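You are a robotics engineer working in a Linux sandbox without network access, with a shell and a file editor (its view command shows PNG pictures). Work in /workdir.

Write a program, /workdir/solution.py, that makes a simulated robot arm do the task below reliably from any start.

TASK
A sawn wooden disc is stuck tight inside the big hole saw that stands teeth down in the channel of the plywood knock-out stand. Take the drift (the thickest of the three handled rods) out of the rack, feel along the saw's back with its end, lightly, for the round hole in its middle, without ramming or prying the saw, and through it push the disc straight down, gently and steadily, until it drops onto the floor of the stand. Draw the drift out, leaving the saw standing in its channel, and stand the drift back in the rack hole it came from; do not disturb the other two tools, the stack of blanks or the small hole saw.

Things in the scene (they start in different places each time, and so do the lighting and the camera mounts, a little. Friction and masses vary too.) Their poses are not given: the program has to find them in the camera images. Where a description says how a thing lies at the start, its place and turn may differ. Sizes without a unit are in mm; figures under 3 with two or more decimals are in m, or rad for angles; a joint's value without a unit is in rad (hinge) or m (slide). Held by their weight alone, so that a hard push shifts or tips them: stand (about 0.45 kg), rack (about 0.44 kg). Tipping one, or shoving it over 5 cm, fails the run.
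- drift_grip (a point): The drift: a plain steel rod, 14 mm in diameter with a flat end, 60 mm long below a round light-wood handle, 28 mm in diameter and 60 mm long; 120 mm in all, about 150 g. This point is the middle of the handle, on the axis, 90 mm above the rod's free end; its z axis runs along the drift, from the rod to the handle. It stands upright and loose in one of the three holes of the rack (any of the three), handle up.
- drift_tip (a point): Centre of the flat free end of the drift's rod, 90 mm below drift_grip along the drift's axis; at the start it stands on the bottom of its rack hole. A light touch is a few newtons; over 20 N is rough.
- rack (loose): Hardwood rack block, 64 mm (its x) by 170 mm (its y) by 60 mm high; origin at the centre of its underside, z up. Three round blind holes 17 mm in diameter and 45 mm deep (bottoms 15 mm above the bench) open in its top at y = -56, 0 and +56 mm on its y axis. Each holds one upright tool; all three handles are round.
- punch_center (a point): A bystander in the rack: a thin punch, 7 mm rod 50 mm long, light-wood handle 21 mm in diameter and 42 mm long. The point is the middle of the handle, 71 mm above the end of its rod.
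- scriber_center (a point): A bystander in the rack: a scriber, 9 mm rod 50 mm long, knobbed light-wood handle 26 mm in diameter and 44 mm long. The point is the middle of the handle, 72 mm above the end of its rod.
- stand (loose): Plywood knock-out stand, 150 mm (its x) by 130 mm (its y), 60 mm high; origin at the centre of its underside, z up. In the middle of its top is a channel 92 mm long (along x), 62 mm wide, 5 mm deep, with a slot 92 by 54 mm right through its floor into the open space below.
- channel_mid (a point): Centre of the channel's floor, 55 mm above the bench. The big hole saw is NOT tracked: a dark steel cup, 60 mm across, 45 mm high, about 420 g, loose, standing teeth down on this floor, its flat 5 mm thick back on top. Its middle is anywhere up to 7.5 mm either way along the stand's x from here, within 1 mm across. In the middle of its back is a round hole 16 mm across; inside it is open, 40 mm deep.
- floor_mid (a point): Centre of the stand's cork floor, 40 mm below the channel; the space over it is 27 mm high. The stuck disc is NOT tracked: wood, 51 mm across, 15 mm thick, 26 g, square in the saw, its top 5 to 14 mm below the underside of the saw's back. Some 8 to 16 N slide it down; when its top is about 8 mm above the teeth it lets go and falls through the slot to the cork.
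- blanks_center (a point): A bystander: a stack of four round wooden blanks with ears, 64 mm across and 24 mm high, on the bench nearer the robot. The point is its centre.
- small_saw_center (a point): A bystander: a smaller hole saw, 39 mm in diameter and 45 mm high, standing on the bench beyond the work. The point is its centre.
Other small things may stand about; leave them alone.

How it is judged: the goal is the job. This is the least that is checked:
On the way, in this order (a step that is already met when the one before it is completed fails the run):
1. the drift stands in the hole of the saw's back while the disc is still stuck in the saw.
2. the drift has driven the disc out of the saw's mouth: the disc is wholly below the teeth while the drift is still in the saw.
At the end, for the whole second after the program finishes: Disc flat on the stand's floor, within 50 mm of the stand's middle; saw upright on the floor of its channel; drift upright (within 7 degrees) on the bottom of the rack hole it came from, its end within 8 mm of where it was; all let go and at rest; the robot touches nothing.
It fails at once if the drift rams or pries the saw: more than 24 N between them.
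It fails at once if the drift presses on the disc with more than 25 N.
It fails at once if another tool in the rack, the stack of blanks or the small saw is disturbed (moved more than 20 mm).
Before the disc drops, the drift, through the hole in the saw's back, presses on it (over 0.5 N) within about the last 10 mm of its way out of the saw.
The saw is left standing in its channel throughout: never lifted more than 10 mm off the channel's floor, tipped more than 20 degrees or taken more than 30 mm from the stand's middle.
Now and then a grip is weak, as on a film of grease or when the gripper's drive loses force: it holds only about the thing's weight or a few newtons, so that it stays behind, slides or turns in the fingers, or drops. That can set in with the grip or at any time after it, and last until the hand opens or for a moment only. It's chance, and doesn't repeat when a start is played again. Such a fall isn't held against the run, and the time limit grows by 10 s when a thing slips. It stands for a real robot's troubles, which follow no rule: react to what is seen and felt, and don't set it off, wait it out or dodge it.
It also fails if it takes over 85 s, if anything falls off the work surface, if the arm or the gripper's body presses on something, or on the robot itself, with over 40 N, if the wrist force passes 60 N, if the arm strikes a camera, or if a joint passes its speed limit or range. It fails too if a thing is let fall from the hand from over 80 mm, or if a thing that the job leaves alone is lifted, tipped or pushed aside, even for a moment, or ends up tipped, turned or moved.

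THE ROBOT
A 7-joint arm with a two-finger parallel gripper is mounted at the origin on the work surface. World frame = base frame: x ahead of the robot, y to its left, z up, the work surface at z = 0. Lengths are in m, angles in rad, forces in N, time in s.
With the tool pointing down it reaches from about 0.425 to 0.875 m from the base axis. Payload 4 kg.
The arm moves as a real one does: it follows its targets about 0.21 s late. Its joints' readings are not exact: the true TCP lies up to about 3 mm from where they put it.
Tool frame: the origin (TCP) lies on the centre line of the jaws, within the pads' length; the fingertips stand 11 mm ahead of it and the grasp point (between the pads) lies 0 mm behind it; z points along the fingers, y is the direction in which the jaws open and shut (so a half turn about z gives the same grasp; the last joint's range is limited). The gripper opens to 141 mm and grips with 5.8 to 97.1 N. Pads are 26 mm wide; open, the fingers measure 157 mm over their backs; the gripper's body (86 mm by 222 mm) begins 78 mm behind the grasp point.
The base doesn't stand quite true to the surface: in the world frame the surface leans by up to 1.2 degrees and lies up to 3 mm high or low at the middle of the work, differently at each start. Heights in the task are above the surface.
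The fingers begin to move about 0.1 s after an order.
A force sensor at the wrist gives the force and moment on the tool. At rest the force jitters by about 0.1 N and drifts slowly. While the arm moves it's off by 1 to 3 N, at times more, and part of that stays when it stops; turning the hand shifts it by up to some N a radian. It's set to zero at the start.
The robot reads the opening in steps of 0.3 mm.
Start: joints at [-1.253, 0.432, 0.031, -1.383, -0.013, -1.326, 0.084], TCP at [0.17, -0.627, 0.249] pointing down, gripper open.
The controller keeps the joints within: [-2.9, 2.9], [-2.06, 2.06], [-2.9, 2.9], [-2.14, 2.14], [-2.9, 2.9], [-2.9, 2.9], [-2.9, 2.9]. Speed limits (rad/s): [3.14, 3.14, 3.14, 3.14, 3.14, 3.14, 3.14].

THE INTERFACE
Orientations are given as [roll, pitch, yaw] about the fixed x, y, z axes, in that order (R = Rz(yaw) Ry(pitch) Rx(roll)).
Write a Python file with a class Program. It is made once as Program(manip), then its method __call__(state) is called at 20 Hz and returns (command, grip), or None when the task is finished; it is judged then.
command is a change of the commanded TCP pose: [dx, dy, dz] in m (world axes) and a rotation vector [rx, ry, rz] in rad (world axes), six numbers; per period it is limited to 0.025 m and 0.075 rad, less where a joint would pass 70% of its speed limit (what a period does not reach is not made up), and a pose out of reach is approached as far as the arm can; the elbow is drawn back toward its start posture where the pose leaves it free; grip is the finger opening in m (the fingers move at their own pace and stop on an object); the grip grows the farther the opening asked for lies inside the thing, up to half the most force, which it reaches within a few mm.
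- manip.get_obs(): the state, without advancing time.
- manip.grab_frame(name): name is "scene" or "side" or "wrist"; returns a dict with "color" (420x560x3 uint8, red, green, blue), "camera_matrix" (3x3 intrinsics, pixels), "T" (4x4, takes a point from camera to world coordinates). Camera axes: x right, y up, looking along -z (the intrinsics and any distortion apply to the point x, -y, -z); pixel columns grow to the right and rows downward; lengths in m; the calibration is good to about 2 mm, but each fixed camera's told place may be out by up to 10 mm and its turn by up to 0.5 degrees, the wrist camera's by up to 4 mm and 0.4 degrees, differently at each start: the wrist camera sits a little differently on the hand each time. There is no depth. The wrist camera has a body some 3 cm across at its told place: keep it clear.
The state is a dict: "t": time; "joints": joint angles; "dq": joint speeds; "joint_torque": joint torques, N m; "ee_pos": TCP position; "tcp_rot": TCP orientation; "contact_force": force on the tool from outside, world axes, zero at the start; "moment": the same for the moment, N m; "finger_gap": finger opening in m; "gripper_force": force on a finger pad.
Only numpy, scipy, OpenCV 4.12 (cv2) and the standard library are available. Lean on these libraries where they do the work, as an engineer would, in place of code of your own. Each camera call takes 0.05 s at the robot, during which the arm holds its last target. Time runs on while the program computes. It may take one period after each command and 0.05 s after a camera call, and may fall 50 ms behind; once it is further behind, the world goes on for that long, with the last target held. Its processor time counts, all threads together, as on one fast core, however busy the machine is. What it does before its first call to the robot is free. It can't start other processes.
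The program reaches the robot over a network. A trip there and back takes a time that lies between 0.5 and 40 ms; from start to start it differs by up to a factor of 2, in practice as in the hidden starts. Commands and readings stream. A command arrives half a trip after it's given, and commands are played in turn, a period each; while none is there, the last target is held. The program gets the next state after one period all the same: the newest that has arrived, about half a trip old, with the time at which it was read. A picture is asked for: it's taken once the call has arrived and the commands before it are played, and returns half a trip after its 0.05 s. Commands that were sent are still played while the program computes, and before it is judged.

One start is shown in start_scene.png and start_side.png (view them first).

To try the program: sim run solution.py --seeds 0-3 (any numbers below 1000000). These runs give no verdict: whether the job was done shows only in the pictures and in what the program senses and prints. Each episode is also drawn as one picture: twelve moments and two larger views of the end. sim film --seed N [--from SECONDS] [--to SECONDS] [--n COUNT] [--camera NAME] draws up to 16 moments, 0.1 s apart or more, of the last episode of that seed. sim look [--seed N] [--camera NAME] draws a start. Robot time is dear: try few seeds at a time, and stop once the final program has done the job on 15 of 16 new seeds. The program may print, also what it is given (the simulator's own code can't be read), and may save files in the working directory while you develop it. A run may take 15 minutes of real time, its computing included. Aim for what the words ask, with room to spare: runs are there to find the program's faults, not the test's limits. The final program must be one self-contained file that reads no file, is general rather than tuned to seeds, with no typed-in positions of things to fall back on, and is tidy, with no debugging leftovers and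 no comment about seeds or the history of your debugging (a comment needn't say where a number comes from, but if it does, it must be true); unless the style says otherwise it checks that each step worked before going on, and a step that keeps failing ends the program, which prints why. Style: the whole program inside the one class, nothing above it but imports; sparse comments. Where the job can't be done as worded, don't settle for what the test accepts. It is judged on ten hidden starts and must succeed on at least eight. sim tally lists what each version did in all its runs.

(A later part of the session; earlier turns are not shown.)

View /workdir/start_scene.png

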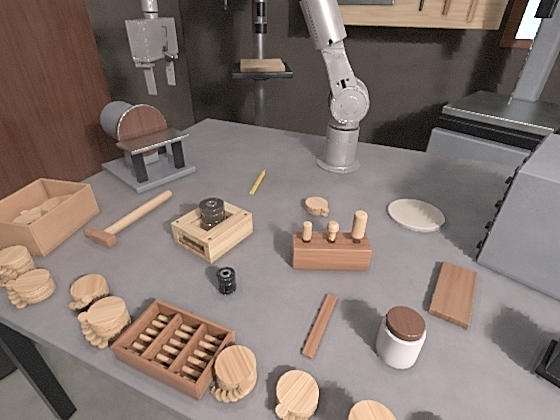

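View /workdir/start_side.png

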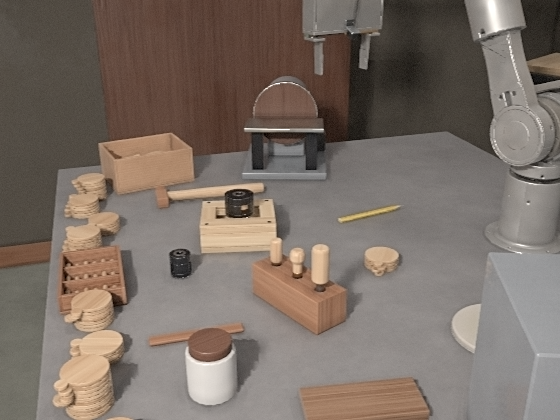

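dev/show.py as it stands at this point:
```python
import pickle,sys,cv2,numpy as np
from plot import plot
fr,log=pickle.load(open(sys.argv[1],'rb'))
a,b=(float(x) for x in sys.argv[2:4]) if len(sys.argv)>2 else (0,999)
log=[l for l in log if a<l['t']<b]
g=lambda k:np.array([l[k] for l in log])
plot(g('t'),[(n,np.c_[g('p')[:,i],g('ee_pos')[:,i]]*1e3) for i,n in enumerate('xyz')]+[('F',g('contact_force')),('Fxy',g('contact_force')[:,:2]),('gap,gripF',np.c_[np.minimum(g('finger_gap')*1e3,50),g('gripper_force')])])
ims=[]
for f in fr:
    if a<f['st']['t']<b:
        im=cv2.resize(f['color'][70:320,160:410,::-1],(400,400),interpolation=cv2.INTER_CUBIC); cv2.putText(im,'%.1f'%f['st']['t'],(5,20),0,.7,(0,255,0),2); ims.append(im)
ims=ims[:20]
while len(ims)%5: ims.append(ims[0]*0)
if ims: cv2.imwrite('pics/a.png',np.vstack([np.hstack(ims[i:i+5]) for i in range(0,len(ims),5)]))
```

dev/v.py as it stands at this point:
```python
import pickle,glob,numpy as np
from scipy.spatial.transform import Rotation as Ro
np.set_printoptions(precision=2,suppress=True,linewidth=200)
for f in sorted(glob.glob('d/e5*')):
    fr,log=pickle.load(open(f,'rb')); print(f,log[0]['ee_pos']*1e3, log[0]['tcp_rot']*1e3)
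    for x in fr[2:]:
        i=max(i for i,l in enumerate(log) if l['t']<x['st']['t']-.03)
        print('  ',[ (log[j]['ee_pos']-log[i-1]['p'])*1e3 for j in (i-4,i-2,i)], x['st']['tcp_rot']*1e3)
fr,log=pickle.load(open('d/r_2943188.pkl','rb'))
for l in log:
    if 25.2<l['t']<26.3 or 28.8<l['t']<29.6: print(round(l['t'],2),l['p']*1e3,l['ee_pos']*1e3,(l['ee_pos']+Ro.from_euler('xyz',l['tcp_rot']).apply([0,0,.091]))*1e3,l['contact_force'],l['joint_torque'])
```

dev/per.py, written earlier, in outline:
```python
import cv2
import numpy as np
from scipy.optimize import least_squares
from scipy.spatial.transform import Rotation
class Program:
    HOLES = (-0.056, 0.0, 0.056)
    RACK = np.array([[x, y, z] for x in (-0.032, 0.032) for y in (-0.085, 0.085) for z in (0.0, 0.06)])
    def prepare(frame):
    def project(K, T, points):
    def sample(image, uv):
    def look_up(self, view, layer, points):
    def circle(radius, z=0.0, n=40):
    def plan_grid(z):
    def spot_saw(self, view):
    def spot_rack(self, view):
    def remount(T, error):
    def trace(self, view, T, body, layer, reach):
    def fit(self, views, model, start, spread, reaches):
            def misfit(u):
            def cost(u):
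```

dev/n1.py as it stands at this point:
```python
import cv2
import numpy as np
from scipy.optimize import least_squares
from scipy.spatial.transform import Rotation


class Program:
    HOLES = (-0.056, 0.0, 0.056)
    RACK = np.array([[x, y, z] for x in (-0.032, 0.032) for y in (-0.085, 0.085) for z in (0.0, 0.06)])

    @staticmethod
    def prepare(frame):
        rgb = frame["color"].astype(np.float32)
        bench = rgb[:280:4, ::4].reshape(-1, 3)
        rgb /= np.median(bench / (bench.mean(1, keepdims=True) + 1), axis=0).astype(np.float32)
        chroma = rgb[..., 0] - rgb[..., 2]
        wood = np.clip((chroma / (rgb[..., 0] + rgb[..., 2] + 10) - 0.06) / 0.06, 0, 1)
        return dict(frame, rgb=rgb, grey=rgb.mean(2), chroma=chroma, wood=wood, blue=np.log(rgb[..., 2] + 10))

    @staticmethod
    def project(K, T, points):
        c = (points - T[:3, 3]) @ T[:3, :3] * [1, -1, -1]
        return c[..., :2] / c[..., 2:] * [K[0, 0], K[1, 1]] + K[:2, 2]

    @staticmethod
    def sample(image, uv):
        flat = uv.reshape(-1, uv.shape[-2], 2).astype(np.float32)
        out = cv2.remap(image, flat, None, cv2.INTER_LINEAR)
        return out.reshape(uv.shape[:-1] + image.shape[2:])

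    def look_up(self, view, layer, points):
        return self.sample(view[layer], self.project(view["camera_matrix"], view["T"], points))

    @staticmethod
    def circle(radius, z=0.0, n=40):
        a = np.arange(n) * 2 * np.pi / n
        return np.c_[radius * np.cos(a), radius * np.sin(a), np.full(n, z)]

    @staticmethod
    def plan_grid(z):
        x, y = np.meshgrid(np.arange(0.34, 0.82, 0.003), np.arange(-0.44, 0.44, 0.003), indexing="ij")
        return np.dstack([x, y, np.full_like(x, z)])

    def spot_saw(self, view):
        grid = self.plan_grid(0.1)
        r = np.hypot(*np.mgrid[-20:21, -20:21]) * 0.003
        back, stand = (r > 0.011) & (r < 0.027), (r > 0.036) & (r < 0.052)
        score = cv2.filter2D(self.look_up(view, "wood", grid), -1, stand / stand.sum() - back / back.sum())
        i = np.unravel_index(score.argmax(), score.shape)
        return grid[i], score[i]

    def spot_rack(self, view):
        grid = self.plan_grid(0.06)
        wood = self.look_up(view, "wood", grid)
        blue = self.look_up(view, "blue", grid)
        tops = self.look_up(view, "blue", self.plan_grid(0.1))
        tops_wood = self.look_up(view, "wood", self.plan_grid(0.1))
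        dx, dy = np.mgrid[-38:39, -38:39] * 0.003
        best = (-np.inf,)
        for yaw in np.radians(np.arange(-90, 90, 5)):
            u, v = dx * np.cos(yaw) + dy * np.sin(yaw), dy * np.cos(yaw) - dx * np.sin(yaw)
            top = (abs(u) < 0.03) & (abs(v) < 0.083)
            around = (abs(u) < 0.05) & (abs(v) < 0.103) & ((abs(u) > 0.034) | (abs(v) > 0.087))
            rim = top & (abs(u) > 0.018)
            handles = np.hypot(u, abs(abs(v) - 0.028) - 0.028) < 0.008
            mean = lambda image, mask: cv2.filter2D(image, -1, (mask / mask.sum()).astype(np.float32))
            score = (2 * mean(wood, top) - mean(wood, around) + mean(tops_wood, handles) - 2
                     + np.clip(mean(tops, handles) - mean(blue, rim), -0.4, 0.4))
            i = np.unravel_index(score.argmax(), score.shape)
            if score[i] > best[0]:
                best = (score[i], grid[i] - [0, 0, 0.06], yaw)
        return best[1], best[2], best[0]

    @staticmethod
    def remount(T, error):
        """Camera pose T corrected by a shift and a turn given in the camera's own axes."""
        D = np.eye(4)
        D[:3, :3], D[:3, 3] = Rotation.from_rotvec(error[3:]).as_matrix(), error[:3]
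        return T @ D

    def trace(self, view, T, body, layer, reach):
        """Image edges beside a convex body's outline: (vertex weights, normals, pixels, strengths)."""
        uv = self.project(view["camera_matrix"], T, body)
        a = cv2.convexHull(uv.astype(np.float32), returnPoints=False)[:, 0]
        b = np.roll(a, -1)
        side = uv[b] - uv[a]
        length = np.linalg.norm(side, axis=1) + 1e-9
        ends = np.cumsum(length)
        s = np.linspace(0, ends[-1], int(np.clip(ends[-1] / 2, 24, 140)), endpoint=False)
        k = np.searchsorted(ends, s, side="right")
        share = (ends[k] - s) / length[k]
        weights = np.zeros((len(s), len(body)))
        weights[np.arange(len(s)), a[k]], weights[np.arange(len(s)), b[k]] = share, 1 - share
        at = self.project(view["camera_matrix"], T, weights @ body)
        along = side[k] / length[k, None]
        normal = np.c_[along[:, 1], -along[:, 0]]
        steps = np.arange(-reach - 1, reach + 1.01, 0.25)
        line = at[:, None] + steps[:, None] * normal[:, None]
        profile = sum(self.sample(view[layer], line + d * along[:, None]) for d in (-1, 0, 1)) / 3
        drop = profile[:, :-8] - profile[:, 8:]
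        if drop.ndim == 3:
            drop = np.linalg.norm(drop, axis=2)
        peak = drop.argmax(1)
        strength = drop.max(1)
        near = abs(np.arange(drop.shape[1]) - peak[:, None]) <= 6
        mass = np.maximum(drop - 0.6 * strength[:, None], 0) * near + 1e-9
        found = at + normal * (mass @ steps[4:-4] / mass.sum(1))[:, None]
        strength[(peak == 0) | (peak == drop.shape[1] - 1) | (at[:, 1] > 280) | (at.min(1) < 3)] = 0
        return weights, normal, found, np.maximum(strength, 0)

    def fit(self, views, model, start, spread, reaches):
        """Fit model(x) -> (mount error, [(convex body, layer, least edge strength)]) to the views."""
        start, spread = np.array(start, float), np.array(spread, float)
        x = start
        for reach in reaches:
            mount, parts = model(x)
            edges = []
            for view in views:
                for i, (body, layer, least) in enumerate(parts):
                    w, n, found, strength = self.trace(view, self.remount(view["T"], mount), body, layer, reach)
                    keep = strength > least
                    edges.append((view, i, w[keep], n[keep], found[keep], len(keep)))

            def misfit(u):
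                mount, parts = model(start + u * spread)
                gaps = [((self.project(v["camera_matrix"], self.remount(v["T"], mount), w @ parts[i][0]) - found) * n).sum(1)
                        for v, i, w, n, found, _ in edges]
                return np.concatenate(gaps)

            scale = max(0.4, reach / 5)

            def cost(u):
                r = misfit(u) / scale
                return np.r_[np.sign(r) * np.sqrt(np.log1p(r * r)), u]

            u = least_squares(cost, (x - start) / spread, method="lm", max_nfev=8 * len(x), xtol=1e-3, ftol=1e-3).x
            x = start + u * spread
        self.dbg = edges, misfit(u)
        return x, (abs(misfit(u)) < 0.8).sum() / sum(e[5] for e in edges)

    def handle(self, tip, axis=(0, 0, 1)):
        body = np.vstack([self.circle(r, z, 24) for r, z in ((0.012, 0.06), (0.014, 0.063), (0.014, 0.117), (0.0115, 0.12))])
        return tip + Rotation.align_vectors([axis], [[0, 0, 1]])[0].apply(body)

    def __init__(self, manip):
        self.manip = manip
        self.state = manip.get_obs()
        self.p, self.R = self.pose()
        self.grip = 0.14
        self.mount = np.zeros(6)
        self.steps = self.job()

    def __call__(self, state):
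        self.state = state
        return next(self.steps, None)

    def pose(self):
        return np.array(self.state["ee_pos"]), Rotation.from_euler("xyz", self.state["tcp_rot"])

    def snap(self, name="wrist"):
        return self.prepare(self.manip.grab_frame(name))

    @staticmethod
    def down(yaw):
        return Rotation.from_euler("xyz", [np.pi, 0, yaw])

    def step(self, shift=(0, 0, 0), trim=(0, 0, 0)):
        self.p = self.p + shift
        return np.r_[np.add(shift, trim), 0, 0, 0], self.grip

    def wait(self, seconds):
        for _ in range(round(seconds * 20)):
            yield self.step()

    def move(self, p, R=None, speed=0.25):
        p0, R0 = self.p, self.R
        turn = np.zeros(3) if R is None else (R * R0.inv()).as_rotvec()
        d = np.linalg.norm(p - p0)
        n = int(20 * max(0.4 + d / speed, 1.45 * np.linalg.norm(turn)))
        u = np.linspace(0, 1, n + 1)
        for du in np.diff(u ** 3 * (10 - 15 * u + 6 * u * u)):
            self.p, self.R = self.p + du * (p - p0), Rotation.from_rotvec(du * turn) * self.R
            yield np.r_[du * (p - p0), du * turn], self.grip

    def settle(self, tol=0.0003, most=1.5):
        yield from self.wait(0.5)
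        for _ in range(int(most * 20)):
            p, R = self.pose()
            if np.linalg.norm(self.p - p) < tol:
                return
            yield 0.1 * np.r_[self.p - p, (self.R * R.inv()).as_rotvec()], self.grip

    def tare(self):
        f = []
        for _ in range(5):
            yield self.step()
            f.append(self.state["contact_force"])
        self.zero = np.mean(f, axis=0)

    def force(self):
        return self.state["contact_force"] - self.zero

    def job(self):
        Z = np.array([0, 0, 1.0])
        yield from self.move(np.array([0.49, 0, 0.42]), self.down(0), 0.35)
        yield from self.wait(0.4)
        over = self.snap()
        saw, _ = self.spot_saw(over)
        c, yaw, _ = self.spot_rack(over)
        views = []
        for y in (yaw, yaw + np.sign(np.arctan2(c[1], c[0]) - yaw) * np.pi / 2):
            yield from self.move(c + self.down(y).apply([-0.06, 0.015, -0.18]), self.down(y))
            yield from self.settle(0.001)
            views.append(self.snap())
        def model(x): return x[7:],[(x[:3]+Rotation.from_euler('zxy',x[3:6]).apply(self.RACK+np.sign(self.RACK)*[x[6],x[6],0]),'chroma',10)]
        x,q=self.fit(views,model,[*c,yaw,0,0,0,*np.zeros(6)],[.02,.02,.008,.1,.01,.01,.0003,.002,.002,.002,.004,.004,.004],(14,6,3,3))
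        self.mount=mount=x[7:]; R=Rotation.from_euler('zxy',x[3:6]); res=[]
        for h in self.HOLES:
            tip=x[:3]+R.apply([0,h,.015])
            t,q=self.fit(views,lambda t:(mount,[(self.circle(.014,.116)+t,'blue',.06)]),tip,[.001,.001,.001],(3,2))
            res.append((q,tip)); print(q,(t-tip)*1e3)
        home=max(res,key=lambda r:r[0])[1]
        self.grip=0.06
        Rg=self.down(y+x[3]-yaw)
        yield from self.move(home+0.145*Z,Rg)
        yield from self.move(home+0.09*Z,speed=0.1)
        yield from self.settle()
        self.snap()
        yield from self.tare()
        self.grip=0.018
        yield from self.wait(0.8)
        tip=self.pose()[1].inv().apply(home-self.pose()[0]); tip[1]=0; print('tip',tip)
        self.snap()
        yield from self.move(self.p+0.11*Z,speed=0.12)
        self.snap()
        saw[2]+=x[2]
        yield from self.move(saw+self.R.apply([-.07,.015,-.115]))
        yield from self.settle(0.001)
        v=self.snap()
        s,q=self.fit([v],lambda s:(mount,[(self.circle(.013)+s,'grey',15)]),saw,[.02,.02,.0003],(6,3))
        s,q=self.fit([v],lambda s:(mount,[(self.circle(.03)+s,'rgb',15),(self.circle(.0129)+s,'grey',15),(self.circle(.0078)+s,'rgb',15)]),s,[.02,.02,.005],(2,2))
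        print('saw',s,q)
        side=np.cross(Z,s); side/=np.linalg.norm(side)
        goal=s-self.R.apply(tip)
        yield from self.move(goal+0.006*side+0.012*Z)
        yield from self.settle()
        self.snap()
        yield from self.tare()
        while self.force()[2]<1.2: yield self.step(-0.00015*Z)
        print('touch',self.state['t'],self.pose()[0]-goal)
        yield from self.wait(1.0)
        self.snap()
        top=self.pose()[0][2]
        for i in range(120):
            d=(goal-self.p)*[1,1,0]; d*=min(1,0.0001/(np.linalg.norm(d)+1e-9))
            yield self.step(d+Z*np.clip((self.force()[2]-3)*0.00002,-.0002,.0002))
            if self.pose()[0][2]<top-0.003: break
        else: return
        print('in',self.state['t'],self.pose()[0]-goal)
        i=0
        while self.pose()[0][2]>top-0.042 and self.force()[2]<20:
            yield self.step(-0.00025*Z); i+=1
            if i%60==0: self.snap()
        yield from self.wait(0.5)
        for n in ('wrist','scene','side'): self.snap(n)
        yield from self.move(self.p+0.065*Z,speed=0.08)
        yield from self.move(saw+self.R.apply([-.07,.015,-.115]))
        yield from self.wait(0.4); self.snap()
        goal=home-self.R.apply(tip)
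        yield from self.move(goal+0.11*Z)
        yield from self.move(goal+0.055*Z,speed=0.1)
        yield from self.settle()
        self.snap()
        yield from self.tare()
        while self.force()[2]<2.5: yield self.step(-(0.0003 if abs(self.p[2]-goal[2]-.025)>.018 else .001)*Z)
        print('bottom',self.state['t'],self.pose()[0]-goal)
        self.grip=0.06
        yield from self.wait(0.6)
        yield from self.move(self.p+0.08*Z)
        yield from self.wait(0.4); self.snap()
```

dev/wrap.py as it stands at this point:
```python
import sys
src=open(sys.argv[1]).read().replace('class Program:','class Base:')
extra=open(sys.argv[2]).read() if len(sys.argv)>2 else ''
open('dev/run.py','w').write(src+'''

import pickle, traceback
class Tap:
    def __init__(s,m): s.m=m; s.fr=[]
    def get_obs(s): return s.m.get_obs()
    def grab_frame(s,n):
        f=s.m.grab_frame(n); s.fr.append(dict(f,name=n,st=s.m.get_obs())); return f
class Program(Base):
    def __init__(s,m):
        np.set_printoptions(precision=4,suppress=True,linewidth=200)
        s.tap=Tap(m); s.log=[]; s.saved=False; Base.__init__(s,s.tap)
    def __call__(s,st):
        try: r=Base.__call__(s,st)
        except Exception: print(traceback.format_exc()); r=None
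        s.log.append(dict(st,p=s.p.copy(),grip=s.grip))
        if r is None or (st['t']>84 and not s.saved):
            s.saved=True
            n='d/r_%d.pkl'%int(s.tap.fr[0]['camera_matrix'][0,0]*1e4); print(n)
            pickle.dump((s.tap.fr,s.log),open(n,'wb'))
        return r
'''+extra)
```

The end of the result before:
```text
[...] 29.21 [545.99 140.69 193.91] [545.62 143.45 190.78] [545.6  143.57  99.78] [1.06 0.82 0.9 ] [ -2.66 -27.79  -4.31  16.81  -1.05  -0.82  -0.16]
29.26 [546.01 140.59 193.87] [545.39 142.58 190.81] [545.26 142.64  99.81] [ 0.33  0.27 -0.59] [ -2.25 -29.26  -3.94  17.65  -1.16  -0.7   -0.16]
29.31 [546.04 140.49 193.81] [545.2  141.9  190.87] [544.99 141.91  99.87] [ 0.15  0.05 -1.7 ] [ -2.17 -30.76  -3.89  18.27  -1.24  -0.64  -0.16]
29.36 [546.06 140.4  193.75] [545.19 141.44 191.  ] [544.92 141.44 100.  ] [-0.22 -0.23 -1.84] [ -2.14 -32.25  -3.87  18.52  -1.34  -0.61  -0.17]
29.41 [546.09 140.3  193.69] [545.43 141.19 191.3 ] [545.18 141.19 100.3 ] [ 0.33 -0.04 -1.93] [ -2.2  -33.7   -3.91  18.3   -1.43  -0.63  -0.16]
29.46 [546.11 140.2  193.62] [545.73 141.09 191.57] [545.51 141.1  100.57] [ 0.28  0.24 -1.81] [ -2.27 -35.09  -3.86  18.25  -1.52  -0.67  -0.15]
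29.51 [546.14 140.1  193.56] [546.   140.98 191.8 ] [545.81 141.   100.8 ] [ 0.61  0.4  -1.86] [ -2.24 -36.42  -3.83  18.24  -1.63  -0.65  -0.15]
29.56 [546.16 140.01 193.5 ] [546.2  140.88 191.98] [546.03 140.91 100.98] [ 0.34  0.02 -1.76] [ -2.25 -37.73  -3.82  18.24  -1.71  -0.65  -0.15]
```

```bash
cd /workdir; python3 - <<'E'
s=open('dev/n1.py').read()
s=s[:s.index("    def settle(")]+s[s.index("    def tare("):s.index("    def job(")]
s+='''
    def creep(self, depth, speed):
        for _ in range(round(depth / speed * 20)):
            yield self.step([0, 0, -speed / 20])

    def tip_now(self):
        p, R = self.pose()
        return p + R.apply(self.tip)

    def job(self):
        Z = np.array([0, 0, 1.0])
        yield from self.move(np.array([0.49, 0, 0.42]), self.down(0), 0.28)
        yield from self.wait(0.4)
        over = self.snap()
        saw, _ = self.spot_saw(over)
        c, yaw, _ = self.spot_rack(over)
        yield self.step()
        self.p, self.R = self.pose()
        views = []
        for y in (yaw, yaw + np.sign(np.arctan2(c[1], c[0]) - yaw) * np.pi / 2):
            yield from self.move(c + self.down(y).apply([-0.06, 0.015, -0.18]), self.down(y))
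            yield from self.wait(0.6)
            views.append(self.snap())
        def model(x): return x[7:],[(x[:3]+Rotation.from_euler('zxy',x[3:6]).apply(self.RACK+np.sign(self.RACK)*[x[6],x[6],0]),'chroma',10)]
        x,q=self.fit(views,model,[*c,yaw,0,0,0,*np.zeros(6)],[.02,.02,.008,.1,.01,.01,.0003,.002,.002,.002,.004,.004,.004],(14,6,3,3))
        self.mount=mount=x[7:]; R=Rotation.from_euler('zxy',x[3:6]); res=[]; print(x*1e3,q)
        for h in self.HOLES:
            tip=x[:3]+R.apply([0,h,.015])
            t,q=self.fit(views,lambda t:(mount,[(self.circle(.014,.114)+t,'blue',.06)]),tip,[.001,.001,.001],(3,2))
            res.append((q,tip)); print(q,(t-tip)*1e3)
        home=max(res,key=lambda r:r[0])[1]
        self.grip=0.06
        Rg=self.down(y+x[3]-yaw)
        yield from self.move(home+0.15*Z,Rg)
        yield from self.move(home+0.1*Z,speed=0.1)
        yield from self.creep(.01,.01)
        yield from self.wait(.3)
        yield from self.tare()
        print('sync',(self.pose()[0]-self.p)*1e3)
        self.p, self.R = self.pose()
        self.grip=0.018
        yield from self.wait(0.6)
        self.tip=tip=self.pose()[1].inv().apply(home-self.pose()[0]); print('tip',tip*1e3); tip[1]=0
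        self.snap()
        yield from self.move(self.p+0.025*Z,speed=0.12)
        self.snap()
        yield from self.move(self.p+0.095*Z,speed=0.12)
        self.snap()
        saw[2]+=x[2]
        Rs=self.down(np.arctan2(saw[1],saw[0])+np.sign(y-yaw)*np.pi/2)
        yield from self.move(saw+Rs.apply([-.06,.015,-.125]),Rs)
        yield from self.wait(.6)
        v=self.snap()
        s,q=self.fit([v],lambda s:(mount,[(self.circle(.013)+s,'grey',15)]),saw,[.02,.02,.0003],(6,3))
        s,q=self.fit([v],lambda s:(mount,[(self.circle(.03)+s,'rgb',15),(self.circle(.0129)+s,'grey',15),(self.circle(.0078)+s,'rgb',15)]),s,[.02,.02,.005],(2,2))
        print('saw',s,q)
        side=-Rs.apply([1,0,0])
        goal=s-self.R.apply(tip)
        yield from self.move(goal+0.007*side+0.016*Z,speed=.1)
        self.snap()
        yield from self.creep(.01,.01)
        yield from self.creep(.001,.003)
        f=[]
        for i in range(8):
            yield self.step([0,0,-.00015]); f.append(self.state['contact_force'])
        self.zero=np.mean(f,0)
        err=(self.tip_now()-self.p-self.R.apply(tip))*[1,1,0]; print('err',err*1e3)
        goal-=err
        aim=goal+.005*side
        while self.force()[2]<0.9:
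            d=(aim-self.p)*[1,1,0]; d*=min(1,0.00015/(np.linalg.norm(d)+1e-9))
            yield self.step(d-0.00015*Z)
        print('touch',self.state['t'],(self.tip_now()-s)*1e3)
        top=self.pose()[0][2]
        aim=goal-.005*side
        for i in range(120):
            d=(aim-self.p)*[1,1,0]; d*=min(1,0.00015/(np.linalg.norm(d)+1e-9))
            z=self.pose()[0][2]
            yield self.step(d+Z*(z-self.p[2]+np.clip((self.force()[2]-3)*0.00015,-.0006,.0004)))
            if z<top-0.0006 and self.force()[2]<1.5: break
        else: return
        print('in',self.state['t'],(self.tip_now()-s)*1e3,(self.tip_now()-s)@side*1e3)
        yield self.step((self.tip_now()-self.R.apply(tip)-err-self.p)*[1,1,0])
        i=0
        while self.pose()[0][2]>top-0.042 and self.force()[2]<20:
            f=self.force()*[1,1,0]; f*=max(0,1-.7/np.linalg.norm(f))
            yield self.step(-0.0003*Z+f*2e-5); i+=1
            if i in (15,100): self.snap()
        yield from self.wait(0.5)
        for n in ('wrist','scene','side'): self.snap(n)
        yield from self.move(self.p+0.08*Z,speed=0.08)
        self.snap()
        goal=home-Rg.apply(tip)
        yield from self.move(goal+0.12*Z,Rg)
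        self.snap()
        yield from self.move(goal+0.062*Z,speed=0.1)
        self.snap()
        yield from self.creep(.008,.01)
        self.zero=self.state['contact_force']
        print('err',(self.tip_now()-home)*1e3)
        while self.force()[2]<2.5: yield self.step(-(0.0003 if abs(self.p[2]-goal[2]-.023)>.017 else .001)*Z)
        print('bottom',self.state['t'],(self.tip_now()-home)*1e3)
        self.grip=0.06
        yield from self.wait(0.6)
        yield from self.move(self.p+0.08*Z)
        yield from self.wait(0.4); self.snap()
'''
open('dev/n2.py','w').write(s)
E
python3 dev/wrap.py dev/n2.py; sim run dev/run.py --seeds 5-6; python3 dev/show.py $(ls -t d/r_*|head -1) 17 60
```

View /workdir/pics/a.png

View /workdir/pics/p.png

```text
seed 5: ran (41.32 s, 0.51 s of it while the program computed)
  peaks (forces smoothed over 0.04 s; joint_speed as a share of its limit): {'wrist_N': 22.13, 'joint_speed': 0.42}
  printed:
    [ 593.8905 -241.681    -6.4259 -238.6476    9.6188    0.8378   -0.08      0.0049   -2.7675   -0.3195   -3.1621   -0.591    -0.2584] 0.9714285714285714
    0.18421052631578946 [1.499  0.0385 0.2382]
    0.17592592592592593 [-0.2539  0.5026 -0.3893]
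    0.5588235294117647 [ 0.9205  1.1198 -5.1263]
    sync [-0.0299  0.0411 -0.4488]
    tip [-0.0289 -0.1754 88.6839]
    saw [0.5461 0.1397 0.0998] 0.8853503184713376
    err [0.1784 0.0076 0.    ]
    touch 22.1583 [-1.2586  4.8105 -0.2679]
    in 25.4583 [ 1.007  -3.2366 -0.8659] -3.3848583778421775
    err [ 0.167  -0.0403 56.8686]
    bottom 38.2 [ 0.2152 -0.1134 -0.069 ]
    d/r_2943188.pkl
seed 6: ran (28.94 s, 0.5 s of it while the program computed)
  peaks (forces smoothed over 0.04 s; joint_speed as a share of its limit): {'wrist_N': 2.27, 'joint_speed': 0.43}
  printed:
    [ 615.6471  185.2885    4.5605 -301.3029   -1.469     8.2945   -0.2294    0.2872   -0.3788   -0.3961    0.0296   -0.937    -0.1592] 0.9321428571428572
    0.33962264150943394 [ 0.1178 -0.0672 -3.5229]
    0.29464285714285715 [-0.4624 -0.1177 -0.9576]
    0.2542372881355932 [-0.1543  0.8106 -0.4891]
    sync [-0.6039 -0.1968 -0.537 ]
    tip [ 0.0773  0.3078 89.5083]
    saw [ 0.5425 -0.0817  0.105 ] 0.9215686274509803
    err [1.0043 0.0841 0.    ]
    touch 21.6 [-0.7138 -4.6663 -0.3098]
    d/r_2943188.pkl
seed 5 drawn, picture: /workdir/pics/film_18_5.png
seed 6 drawn, picture: /workdir/pics/film_18_6.png
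2 run
```

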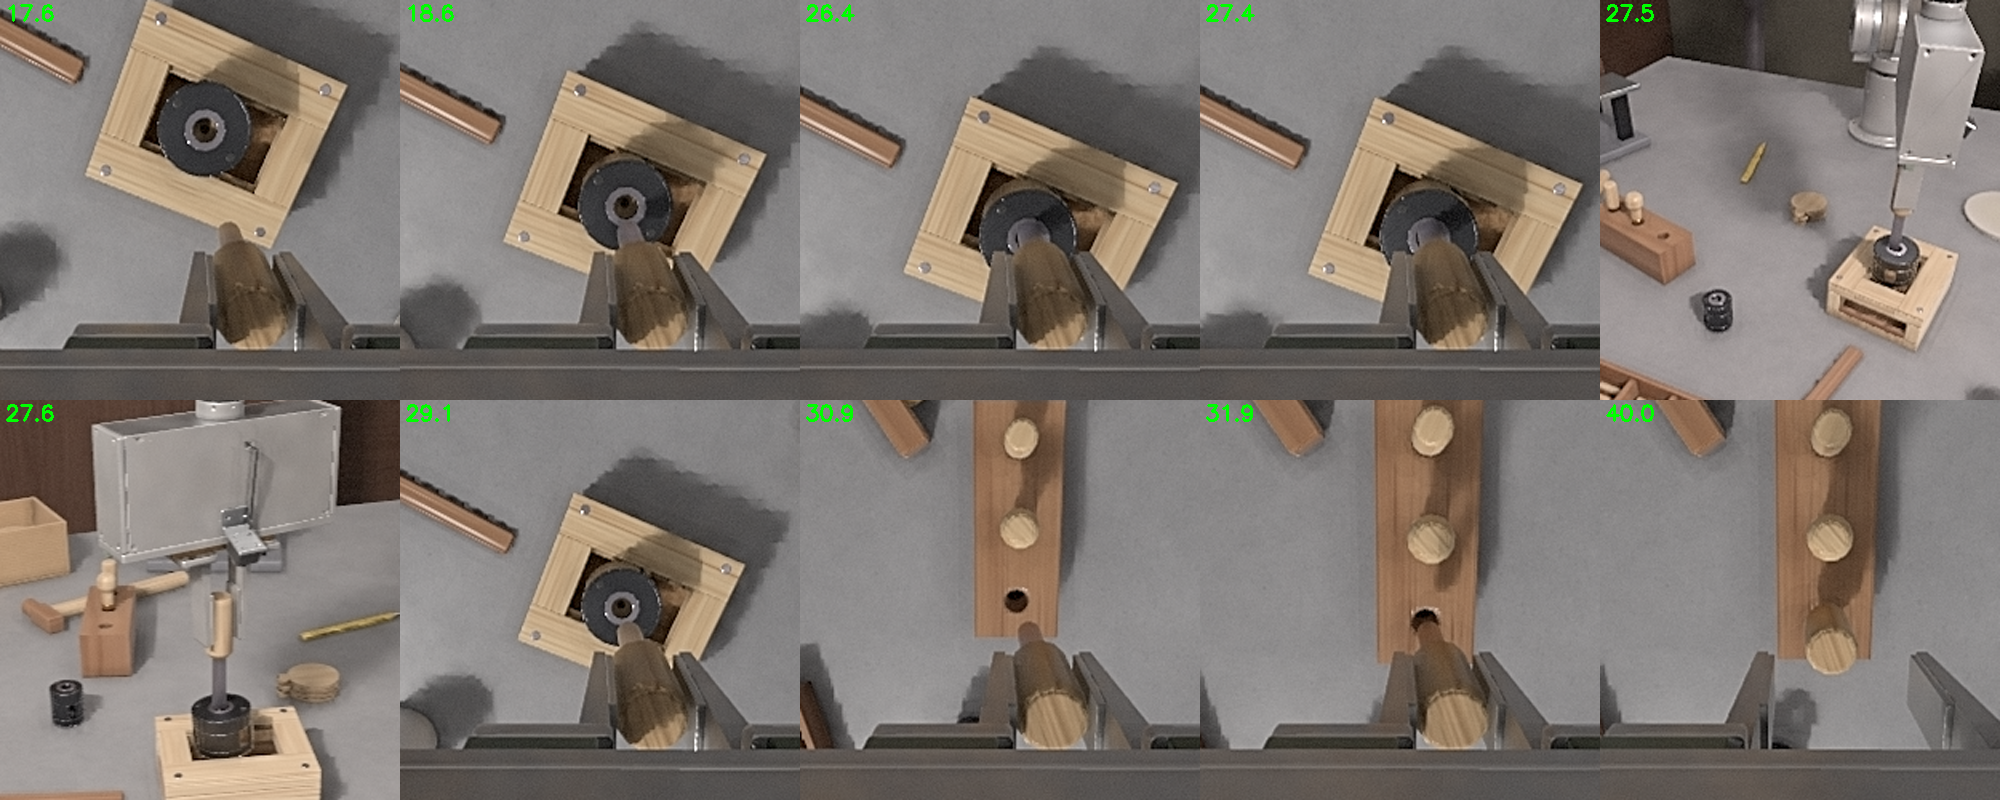

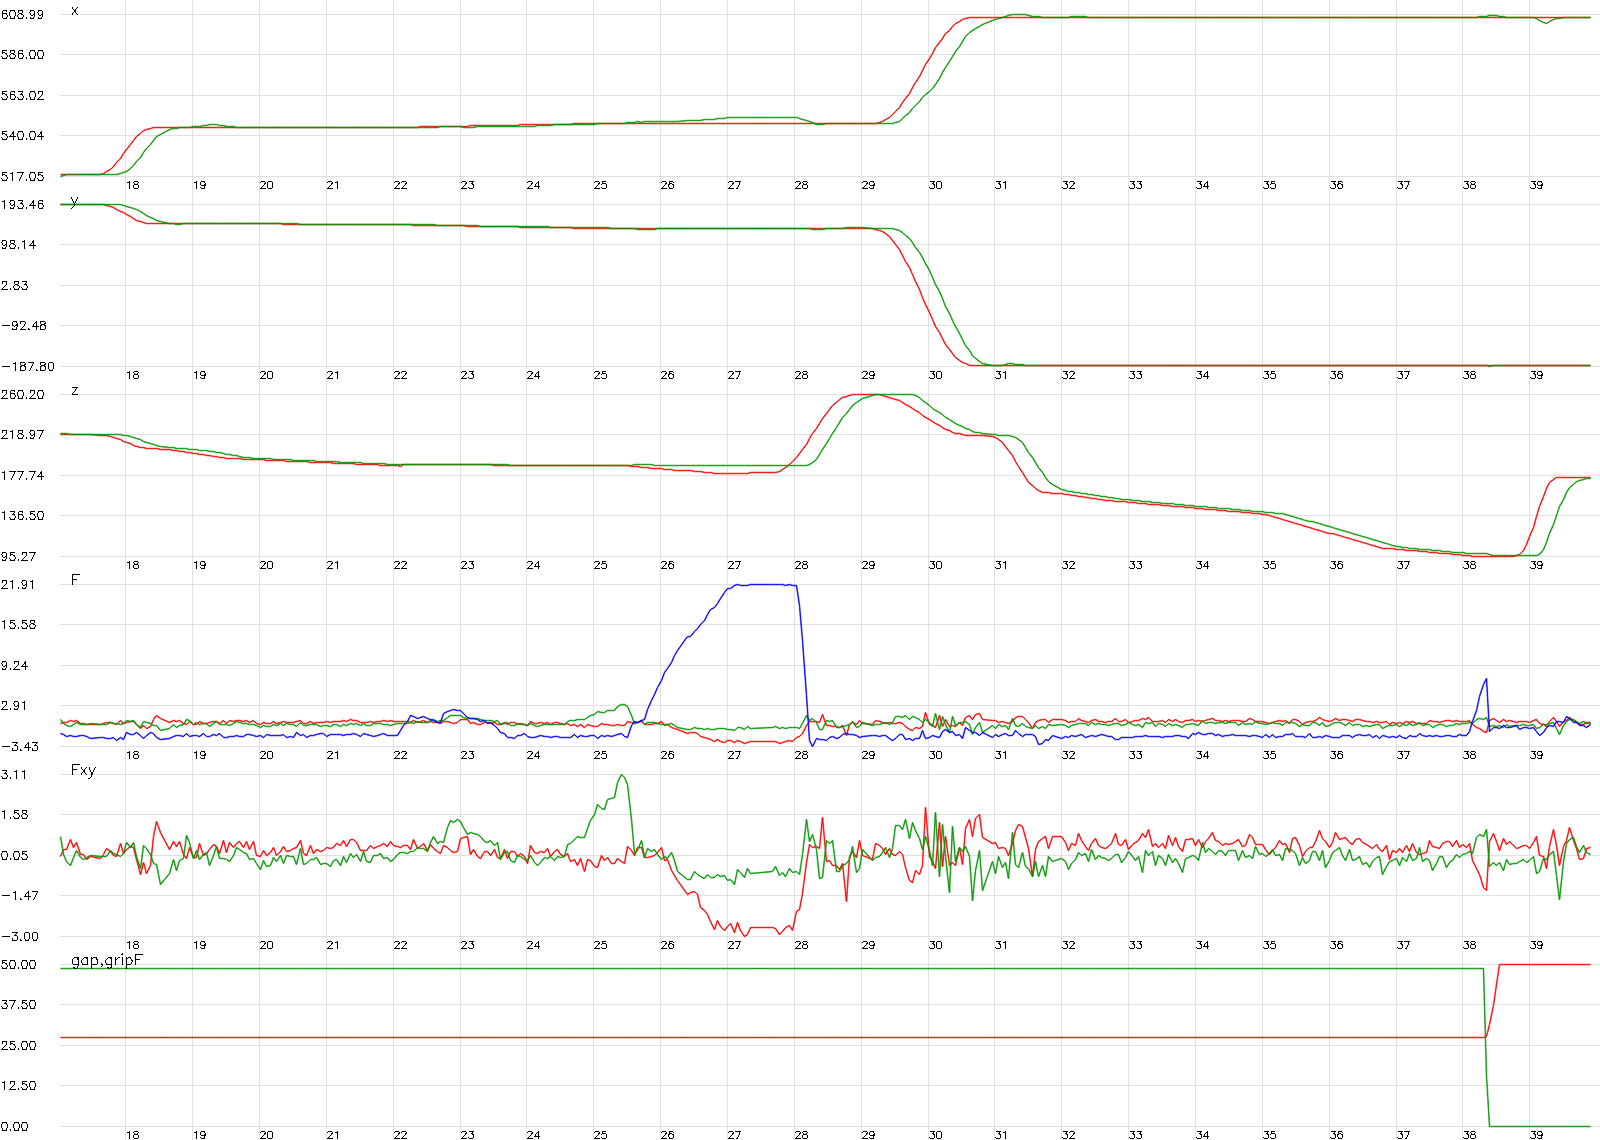

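```bash
cd /workdir; sed -i "s/s.tap.fr\[0\]\['camera_matrix'\]\[0,0\]\*1e4/s.tap.fr[0]['color'].sum()%100000/" dev/wrap.py; cat > dev/v.py <<'E'
import pickle,sys,numpy as np
from scipy.spatial.transform import Rotation as Ro
np.set_printoptions(precision=2,suppress=True,linewidth=200)
fr,log=pickle.load(open(sys.argv[1],'rb'))
for l in log[::int(sys.argv[4]) if len(sys.argv)>4 else 1]:
    if float(sys.argv[2])<l['t']<float(sys.argv[3]): print('%.2f'%l['t'],l['p']*1e3,l['ee_pos']*1e3,(l['ee_pos']+Ro.from_euler('xyz',l['tcp_rot']).apply([0,0,.09]))[:2]*1e3,l['contact_force'])
E
python3 dev/v.py d/r_2943188.pkl 21.8 26.3
```

```text
21.81 [544.68 144.53 187.78] [544.78 144.52 189.11] [544.84 144.55] [ 0.42  0.12 -1.63]
21.86 [544.68 144.53 187.63] [544.77 144.52 188.95] [544.84 144.54] [ 0.5  -0.09 -1.49]
21.91 [544.68 144.53 187.48] [544.77 144.53 188.8 ] [544.84 144.55] [ 0.37 -0.06 -1.71]
21.96 [544.68 144.53 187.33] [544.78 144.53 188.66] [544.84 144.55] [ 0.56 -0.18 -1.78]
22.01 [544.68 144.53 187.18] [544.78 144.52 188.5 ] [544.84 144.55] [ 0.42 -0.11 -1.81]
22.06 [544.68 144.53 187.03] [544.77 144.52 188.35] [544.83 144.54] [ 0.37  0.06 -1.76]
22.11 [544.68 144.53 186.88] [544.77 144.53 188.29] [544.83 144.54] [ 0.34  0.16 -0.99]
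22.16 [544.71 144.39 188.05] [544.77 144.49 188.26] [544.83 144.51] [ 0.4   0.15 -0.21]
22.21 [544.75 144.24 188.12] [544.76 144.49 188.24] [544.82 144.5 ] [0.42 0.1  0.41]
22.26 [544.79 144.1  188.24] [544.76 144.49 188.22] [544.82 144.5 ] [0.26 0.19 1.29]
22.31 [544.82 143.95 188.21] [544.75 144.49 188.22] [544.82 144.5 ] [0.63 0.17 1.13]
22.36 [544.86 143.81 188.17] [544.72 144.46 188.21] [544.78 144.48] [0.3  0.34 0.93]
22.41 [544.9  143.66 188.21] [544.74 144.43 188.23] [544.81 144.46] [0.38 0.28 1.1 ]
22.46 [544.93 143.52 188.21] [544.74 144.4  188.22] [544.82 144.44] [0.5  0.29 1.13]
22.51 [544.97 143.37 188.16] [544.76 144.35 188.22] [544.84 144.4 ] [0.22 0.18 0.81]
22.56 [545.01 143.23 188.17] [544.78 144.29 188.23] [544.87 144.35] [0.44 0.52 0.78]
22.61 [545.04 143.08 188.12] [544.8  144.13 188.22] [544.89 144.19] [0.32 0.74 0.51]
22.66 [545.08 142.93 188.08] [544.84 143.89 188.22] [544.94 143.95] [0.19 0.48 0.24]
22.71 [545.12 142.79 188.07] [544.87 143.64 188.23] [544.98 143.69] [0.1  0.55 0.2 ]
22.76 [545.16 142.64 188.26] [544.94 143.53 188.19] [545.04 143.58] [0.42 0.52 1.69]
22.81 [545.19 142.5  188.28] [544.94 143.47 188.16] [545.04 143.53] [0.34 1.07 2.01]
22.86 [545.23 142.35 188.3 ] [544.96 143.42 188.15] [545.07 143.49] [0.24 1.34 2.19]
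22.91 [545.27 142.21 188.3 ] [544.98 143.34 188.14] [545.08 143.41] [0.15 1.29 2.26]
22.96 [545.3  142.06 188.28] [544.92 143.14 188.13] [545.01 143.2 ] [0.2  1.4  2.14]
23.01 [545.34 141.92 188.24] [544.88 142.89 188.12] [544.95 142.93] [0.67 1.32 2.05]
23.06 [545.38 141.77 188.2 ] [544.84 142.62 188.12] [544.89 142.65] [0.7  1.08 1.72]
23.11 [545.41 141.63 188.11] [544.84 142.38 188.13] [544.86 142.38] [0.74 0.83 1.11]
23.16 [545.45 141.48 188.09] [544.83 142.15 188.13] [544.83 142.14] [0.08 0.89 0.92]
23.21 [545.49 141.34 188.07] [544.85 141.97 188.12] [544.83 141.96] [0.25 0.88 0.83]
23.26 [545.53 141.19 188.05] [544.88 141.82 188.13] [544.85 141.81] [0.01 0.81 0.65]
23.31 [545.56 141.04 188.  ] [544.93 141.67 188.12] [544.9  141.66] [-0.08  0.75  0.36]
23.36 [545.6  140.9  188.03] [544.98 141.53 188.12] [544.94 141.51] [0.19 0.58 0.59]
23.41 [545.64 140.75 187.95] [545.03 141.37 188.12] [544.99 141.35] [0.19 0.52 0.08]
23.46 [545.67 140.61 187.96] [545.09 141.24 188.11] [545.05 141.21] [0.02 0.59 0.19]
23.51 [545.71 140.46 187.89] [545.13 141.09 188.1 ] [545.09 141.06] [ 0.26  0.4  -0.2 ]
23.56 [545.75 140.32 187.81] [545.17 140.92 188.09] [545.14 140.89] [-0.03  0.51 -0.65]
23.61 [545.78 140.17 187.69] [545.2  140.76 188.06] [545.17 140.72] [-0.09 -0.12 -1.27]
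23.66 [545.82 140.03 187.6 ] [545.22 140.59 188.01] [545.18 140.55] [ 0.27  0.16 -1.54]
23.71 [545.86 139.88 187.43] [545.2  140.38 187.92] [545.13 140.32] [-0.08  0.17 -2.04]
23.76 [545.89 139.74 187.4 ] [545.23 140.23 187.89] [545.17 140.16] [ 0.19 -0.15 -2.05]
23.81 [545.93 139.59 187.34] [545.2  140.19 187.85] [545.12 140.14] [ 0.18 -0.23 -2.18]
23.86 [545.97 139.45 187.35] [545.19 140.12 187.8 ] [545.11 140.08] [ 0.    0.03 -1.85]
23.91 [546.01 139.3  187.32] [545.19 140.01 187.77] [545.1  139.97] [ 0.1   0.01 -1.77]
23.96 [546.04 139.15 187.34] [545.2  139.9  187.74] [545.1  139.86] [-0.02 -0.12 -1.41]
24.01 [546.08 139.01 187.25] [545.2  139.81 187.71] [545.1  139.77] [-0.25 -0.15 -1.91]
24.06 [546.12 138.86 187.27] [545.3  139.73 187.76] [545.21 139.7 ] [ 0.39  0.03 -2.07]
24.11 [546.15 138.72 187.31] [545.4  139.65 187.8 ] [545.32 139.62] [ 0.16 -0.24 -2.03]
24.16 [546.19 138.57 187.31] [545.6  139.61 187.8 ] [545.57 139.59] [ 0.11 -0.35 -2.01]
24.21 [546.23 138.43 187.32] [545.72 139.55 187.78] [545.71 139.55] [ 0.18 -0.24 -1.82]
24.26 [546.26 138.28 187.31] [545.82 139.47 187.78] [545.83 139.47] [ 0.13 -0.06 -1.92]
24.31 [546.3  138.14 187.3 ] [545.88 139.38 187.76] [545.9  139.39] [ 0.28 -0.07 -1.91]
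24.36 [546.34 137.99 187.27] [545.98 139.22 187.77] [546.   139.23] [-0.01 -0.01 -2.12]
24.41 [546.37 137.85 187.3 ] [546.06 138.98 187.77] [546.1  138.99] [ 0.2  -0.14 -1.89]
24.46 [546.41 137.7  187.29] [546.14 138.77 187.77] [546.18 138.78] [ 0.24 -0.02 -2.  ]
24.51 [546.45 137.56 187.27] [546.2  138.57 187.76] [546.25 138.59] [ 0.07 -0.04 -2.1 ]
24.56 [546.49 137.41 187.26] [546.24 138.44 187.75] [546.28 138.47] [-0.01  0.   -2.03]
24.61 [546.52 137.26 187.23] [546.26 138.36 187.73] [546.3 138.4] [ 0.11  0.45 -2.09]
24.66 [546.56 137.12 187.24] [546.3  138.28 187.73] [546.34 138.33] [-0.2   0.49 -2.03]
24.71 [546.6  136.97 187.28] [546.32 138.19 187.71] [546.36 138.24] [-0.11  0.64 -1.69]
24.76 [546.63 136.83 187.21] [546.35 138.11 187.7 ] [546.39 138.18] [-0.33  0.74 -2.05]
24.81 [546.67 136.68 187.25] [546.39 138.01 187.69] [546.42 138.08] [-0.07  0.72 -1.74]
24.86 [546.71 136.54 187.2 ] [546.42 137.93 187.68] [546.45 138.01] [-0.57  0.71 -2.  ]
24.91 [546.74 136.39 187.2 ] [546.46 137.84 187.68] [546.5  137.93] [-0.1   1.07 -1.98]
24.96 [546.78 136.25 187.21] [546.51 137.75 187.67] [546.55 137.84] [-0.17  1.37 -1.82]
25.01 [546.82 136.1  187.22] [546.56 137.67 187.67] [546.61 137.76] [-0.39  1.57 -1.79]
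25.06 [546.86 135.96 187.16] [546.62 137.57 187.67] [546.67 137.67] [-0.41  1.95 -2.18]
25.11 [546.89 135.81 187.21] [546.69 137.47 187.67] [546.75 137.58] [ 0.05  1.81 -1.85]
25.16 [546.93 135.67 187.2 ] [546.74 137.36 187.67] [546.81 137.47] [-0.14  1.77 -1.92]
25.21 [546.97 135.52 187.23] [546.8  137.25 187.68] [546.87 137.37] [-0.03  2.15 -1.81]
25.26 [547.   135.37 187.2 ] [546.83 136.97 187.67] [546.9  137.08] [-0.26  2.17 -1.89]
25.31 [547.04 135.23 187.21] [546.9  136.75 187.66] [546.97 136.85] [-0.27  2.2  -1.8 ]
25.36 [547.08 135.08 187.24] [546.92 136.66 187.67] [546.99 136.77] [-0.08  2.77 -1.65]
25.41 [547.11 134.94 187.26] [546.95 136.54 187.65] [547.02 136.64] [-0.19  3.11 -1.41]
25.46 [546.91 136.45 187.26] [547.01 136.36 187.66] [547.09 136.46] [-0.26  2.99 -1.96]
25.51 [546.92 136.5  186.96] [547.21 136.13 187.72] [547.31 136.23] [ 0.39  2.72 -2.05]
25.56 [546.92 136.51 186.66] [547.44 135.76 187.82] [547.58 135.83] [ 0.21  1.37 -0.19]
25.61 [546.92 136.51 186.36] [547.66 134.83 188.07] [547.82 134.85] [0.02 0.11 0.42]
25.66 [546.92 136.51 186.06] [547.75 134.51 188.07] [547.93 134.52] [0.32 0.21 0.23]
25.71 [546.92 136.52 185.76] [547.69 134.58 188.06] [547.86 134.59] [0.35 0.59 0.58]
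25.76 [546.92 136.52 185.46] [547.72 134.52 188.07] [547.89 134.52] [-0.05 -0.05  0.66]
25.81 [546.92 136.52 185.16] [547.76 134.57 188.  ] [547.92 134.57] [-0.06  0.3   2.34]
25.86 [546.92 136.52 184.86] [547.82 134.55 187.96] [547.98 134.55] [0.   0.19 3.75]
25.91 [546.92 136.52 184.56] [547.83 134.57 187.9 ] [547.98 134.56] [0.04 0.27 4.63]
25.96 [546.92 136.52 184.26] [547.81 134.65 187.86] [547.95 134.63] [0.15 0.09 5.75]
26.01 [546.92 136.52 183.96] [547.82 134.69 187.82] [547.96 134.65] [ 0.33 -0.13  6.88]
26.06 [546.92 136.52 183.66] [547.83 134.72 187.79] [547.97 134.66] [-0.17 -0.02  8.  ]
26.11 [546.92 136.52 183.36] [547.85 134.75 187.76] [547.98 134.67] [-0.13 -0.09  8.64]
26.16 [546.92 136.52 183.06] [547.94 134.77 187.71] [548.09 134.69] [-0.54  0.16  9.59]
26.21 [546.91 136.52 182.76] [548.02 134.8  187.67] [548.19 134.7 ] [-0.72 -0.17 10.75]
26.26 [546.9  136.52 182.46] [548.12 134.81 187.64] [548.3  134.72] [-0.92 -0.56 11.49]
```

```bash
cd /workdir; mv dev/v.py dev/tab.py; cat > dev/v.py <<'E'
import pickle,glob,cv2,numpy as np,time
from per import *
np.set_printoptions(precision=2,suppress=True,linewidth=200)
P=Program(); out=[]
for f in sorted(glob.glob('d/e5*')):
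    V=[P.prepare(x) for x in pickle.load(open(f,'rb'))[0][2:]]
    c,yaw,sc=P.spot_rack(V[0]); t=time.process_time()
    def model(x): return x[7:],[(x[:3]+Rotation.from_euler('zxy',x[3:6]).apply(P.RACK+np.sign(P.RACK)*[x[6],x[6],0]),'chroma',10)]
    x,q=P.fit(V[1:3],model,[*c,yaw,0,0,0,*np.zeros(6)],[.02,.02,.008,.1,.01,.01,.0003,.002,.002,.002,.004,.004,.004],(14,6,3,3))
    mount=x[7:]; R=Rotation.from_euler('zxy',x[3:6])
    for v in V: v['T']=P.remount(v['T'],mount)
    for h in P.HOLES:
        tip=x[:3]+R.apply([0,h,.015])
        print(h,[np.array([np.mean(P.look_up(v,'blue',tip+P.circle(r,.117))) for r in (.008,.010,.011,.012,.013,.014,.015,.016,.018)])-np.mean(P.look_up(v,'blue',tip+P.circle(.019,.117))) for v in V[1:3]])
    print()
fr,log=pickle.load(open('d/r_2943188.pkl','rb'))
rows=[]
for f in fr[3:]:
    if f['name']!='wrist': continue
    v=P.prepare(f); sl=np.s_[195:295,270:350]
    n=lambda a:cv2.cvtColor(np.clip(a,0,255).astype(np.uint8),8)
    rows.append(cv2.resize(np.vstack([f['color'][sl][...,::-1],n((v['chroma']/(v['grey']+10))[sl]*300)]),None,fx=4,fy=4,interpolation=cv2.INTER_CUBIC))
cv2.imwrite('pics/a.png',np.vstack([np.hstack(rows[:6]),np.hstack(rows[6:12])]) if len(rows)>=12 else np.hstack(rows[:6]))
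E
python3 dev/v.py
```

View /workdir/pics/a.png

```text
-0.056 [array([0.09, 0.1 , 0.12, 0.14, 0.12, 0.12, 0.11, 0.11, 0.09], dtype=float32), array([ 0.1 ,  0.06, -0.02, -0.06, -0.17, -0.24, -0.14, -0.1 , -0.01], dtype=float32)]
0.0 [array([ 0.45,  0.17,  0.05,  0.  , -0.07, -0.12, -0.08, -0.05, -0.02], dtype=float32), array([ 0.1 ,  0.02, -0.05, -0.12, -0.14, -0.14, -0.11, -0.13, -0.03], dtype=float32)]
0.056 [array([ 0.23,  0.28,  0.25,  0.16,  0.01, -0.09, -0.07, -0.05, -0.01], dtype=float32), array([ 0.19,  0.26,  0.21,  0.09,  0.03, -0.08, -0.05, -0.02,  0.  ], dtype=float32)]

-0.056 [array([0.04, 0.09, 0.09, 0.08, 0.09, 0.07, 0.04, 0.03, 0.01], dtype=float32), array([ 0.1 ,  0.08,  0.07,  0.05,  0.04,  0.04,  0.02, -0.03, -0.02], dtype=float32)]
0.0 [array([ 0.51,  0.18,  0.08, -0.02, -0.01, -0.05, -0.04, -0.03, -0.  ], dtype=float32), array([ 0.63,  0.1 ,  0.1 ,  0.06,  0.02, -0.04, -0.04, -0.01, -0.01], dtype=float32)]
0.056 [array([ 0.21,  0.26,  0.27,  0.15,  0.06, -0.01, -0.06, -0.03,  0.01], dtype=float32), array([ 0.14,  0.19,  0.18,  0.09,  0.05, -0.01, -0.09, -0.04,  0.  ], dtype=float32)]

-0.056 [array([0.24, 0.31, 0.33, 0.2 , 0.13, 0.12, 0.06, 0.01, 0.01], dtype=float32), array([0.2 , 0.29, 0.3 , 0.23, 0.16, 0.14, 0.06, 0.05, 0.01], dtype=float32)]
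0.0 [array([ 0.14,  0.06, -0.05, -0.1 , -0.12, -0.12, -0.08, -0.05, -0.03], dtype=float32), array([ 0.2 ,  0.05,  0.01,  0.  , -0.08, -0.08, -0.03,  0.01,  0.01], dtype=float32)]
0.056 [array([ 0.08,  0.05,  0.03,  0.03,  0.03,  0.01, -0.01, -0.02, -0.02], dtype=float32), array([ 0.21,  0.12,  0.07,  0.02, -0.01, -0.04, -0.08, -0.08, -0.06], dtype=float32)]

-0.056 [array([0.09, 0.08, 0.1 , 0.11, 0.11, 0.1 , 0.07, 0.03, 0.03], dtype=float32), array([ 0.1 ,  0.11,  0.08,  0.06,  0.08,  0.1 ,  0.09,  0.06, -0.  ], dtype=float32)]
0.0 [array([ 0.53,  0.44,  0.41,  0.44,  0.37,  0.21, -0.01, -0.11, -0.01], dtype=float32), array([ 0.51,  0.49,  0.41,  0.45,  0.38,  0.17,  0.01, -0.08, -0.03], dtype=float32)]
0.056 [array([0.15, 0.09, 0.09, 0.07, 0.04, 0.01, 0.  , 0.  , 0.  ], dtype=float32), array([ 0.24,  0.07,  0.02, -0.03, -0.05, -0.03,  0.  , -0.04, -0.02], dtype=float32)]
```

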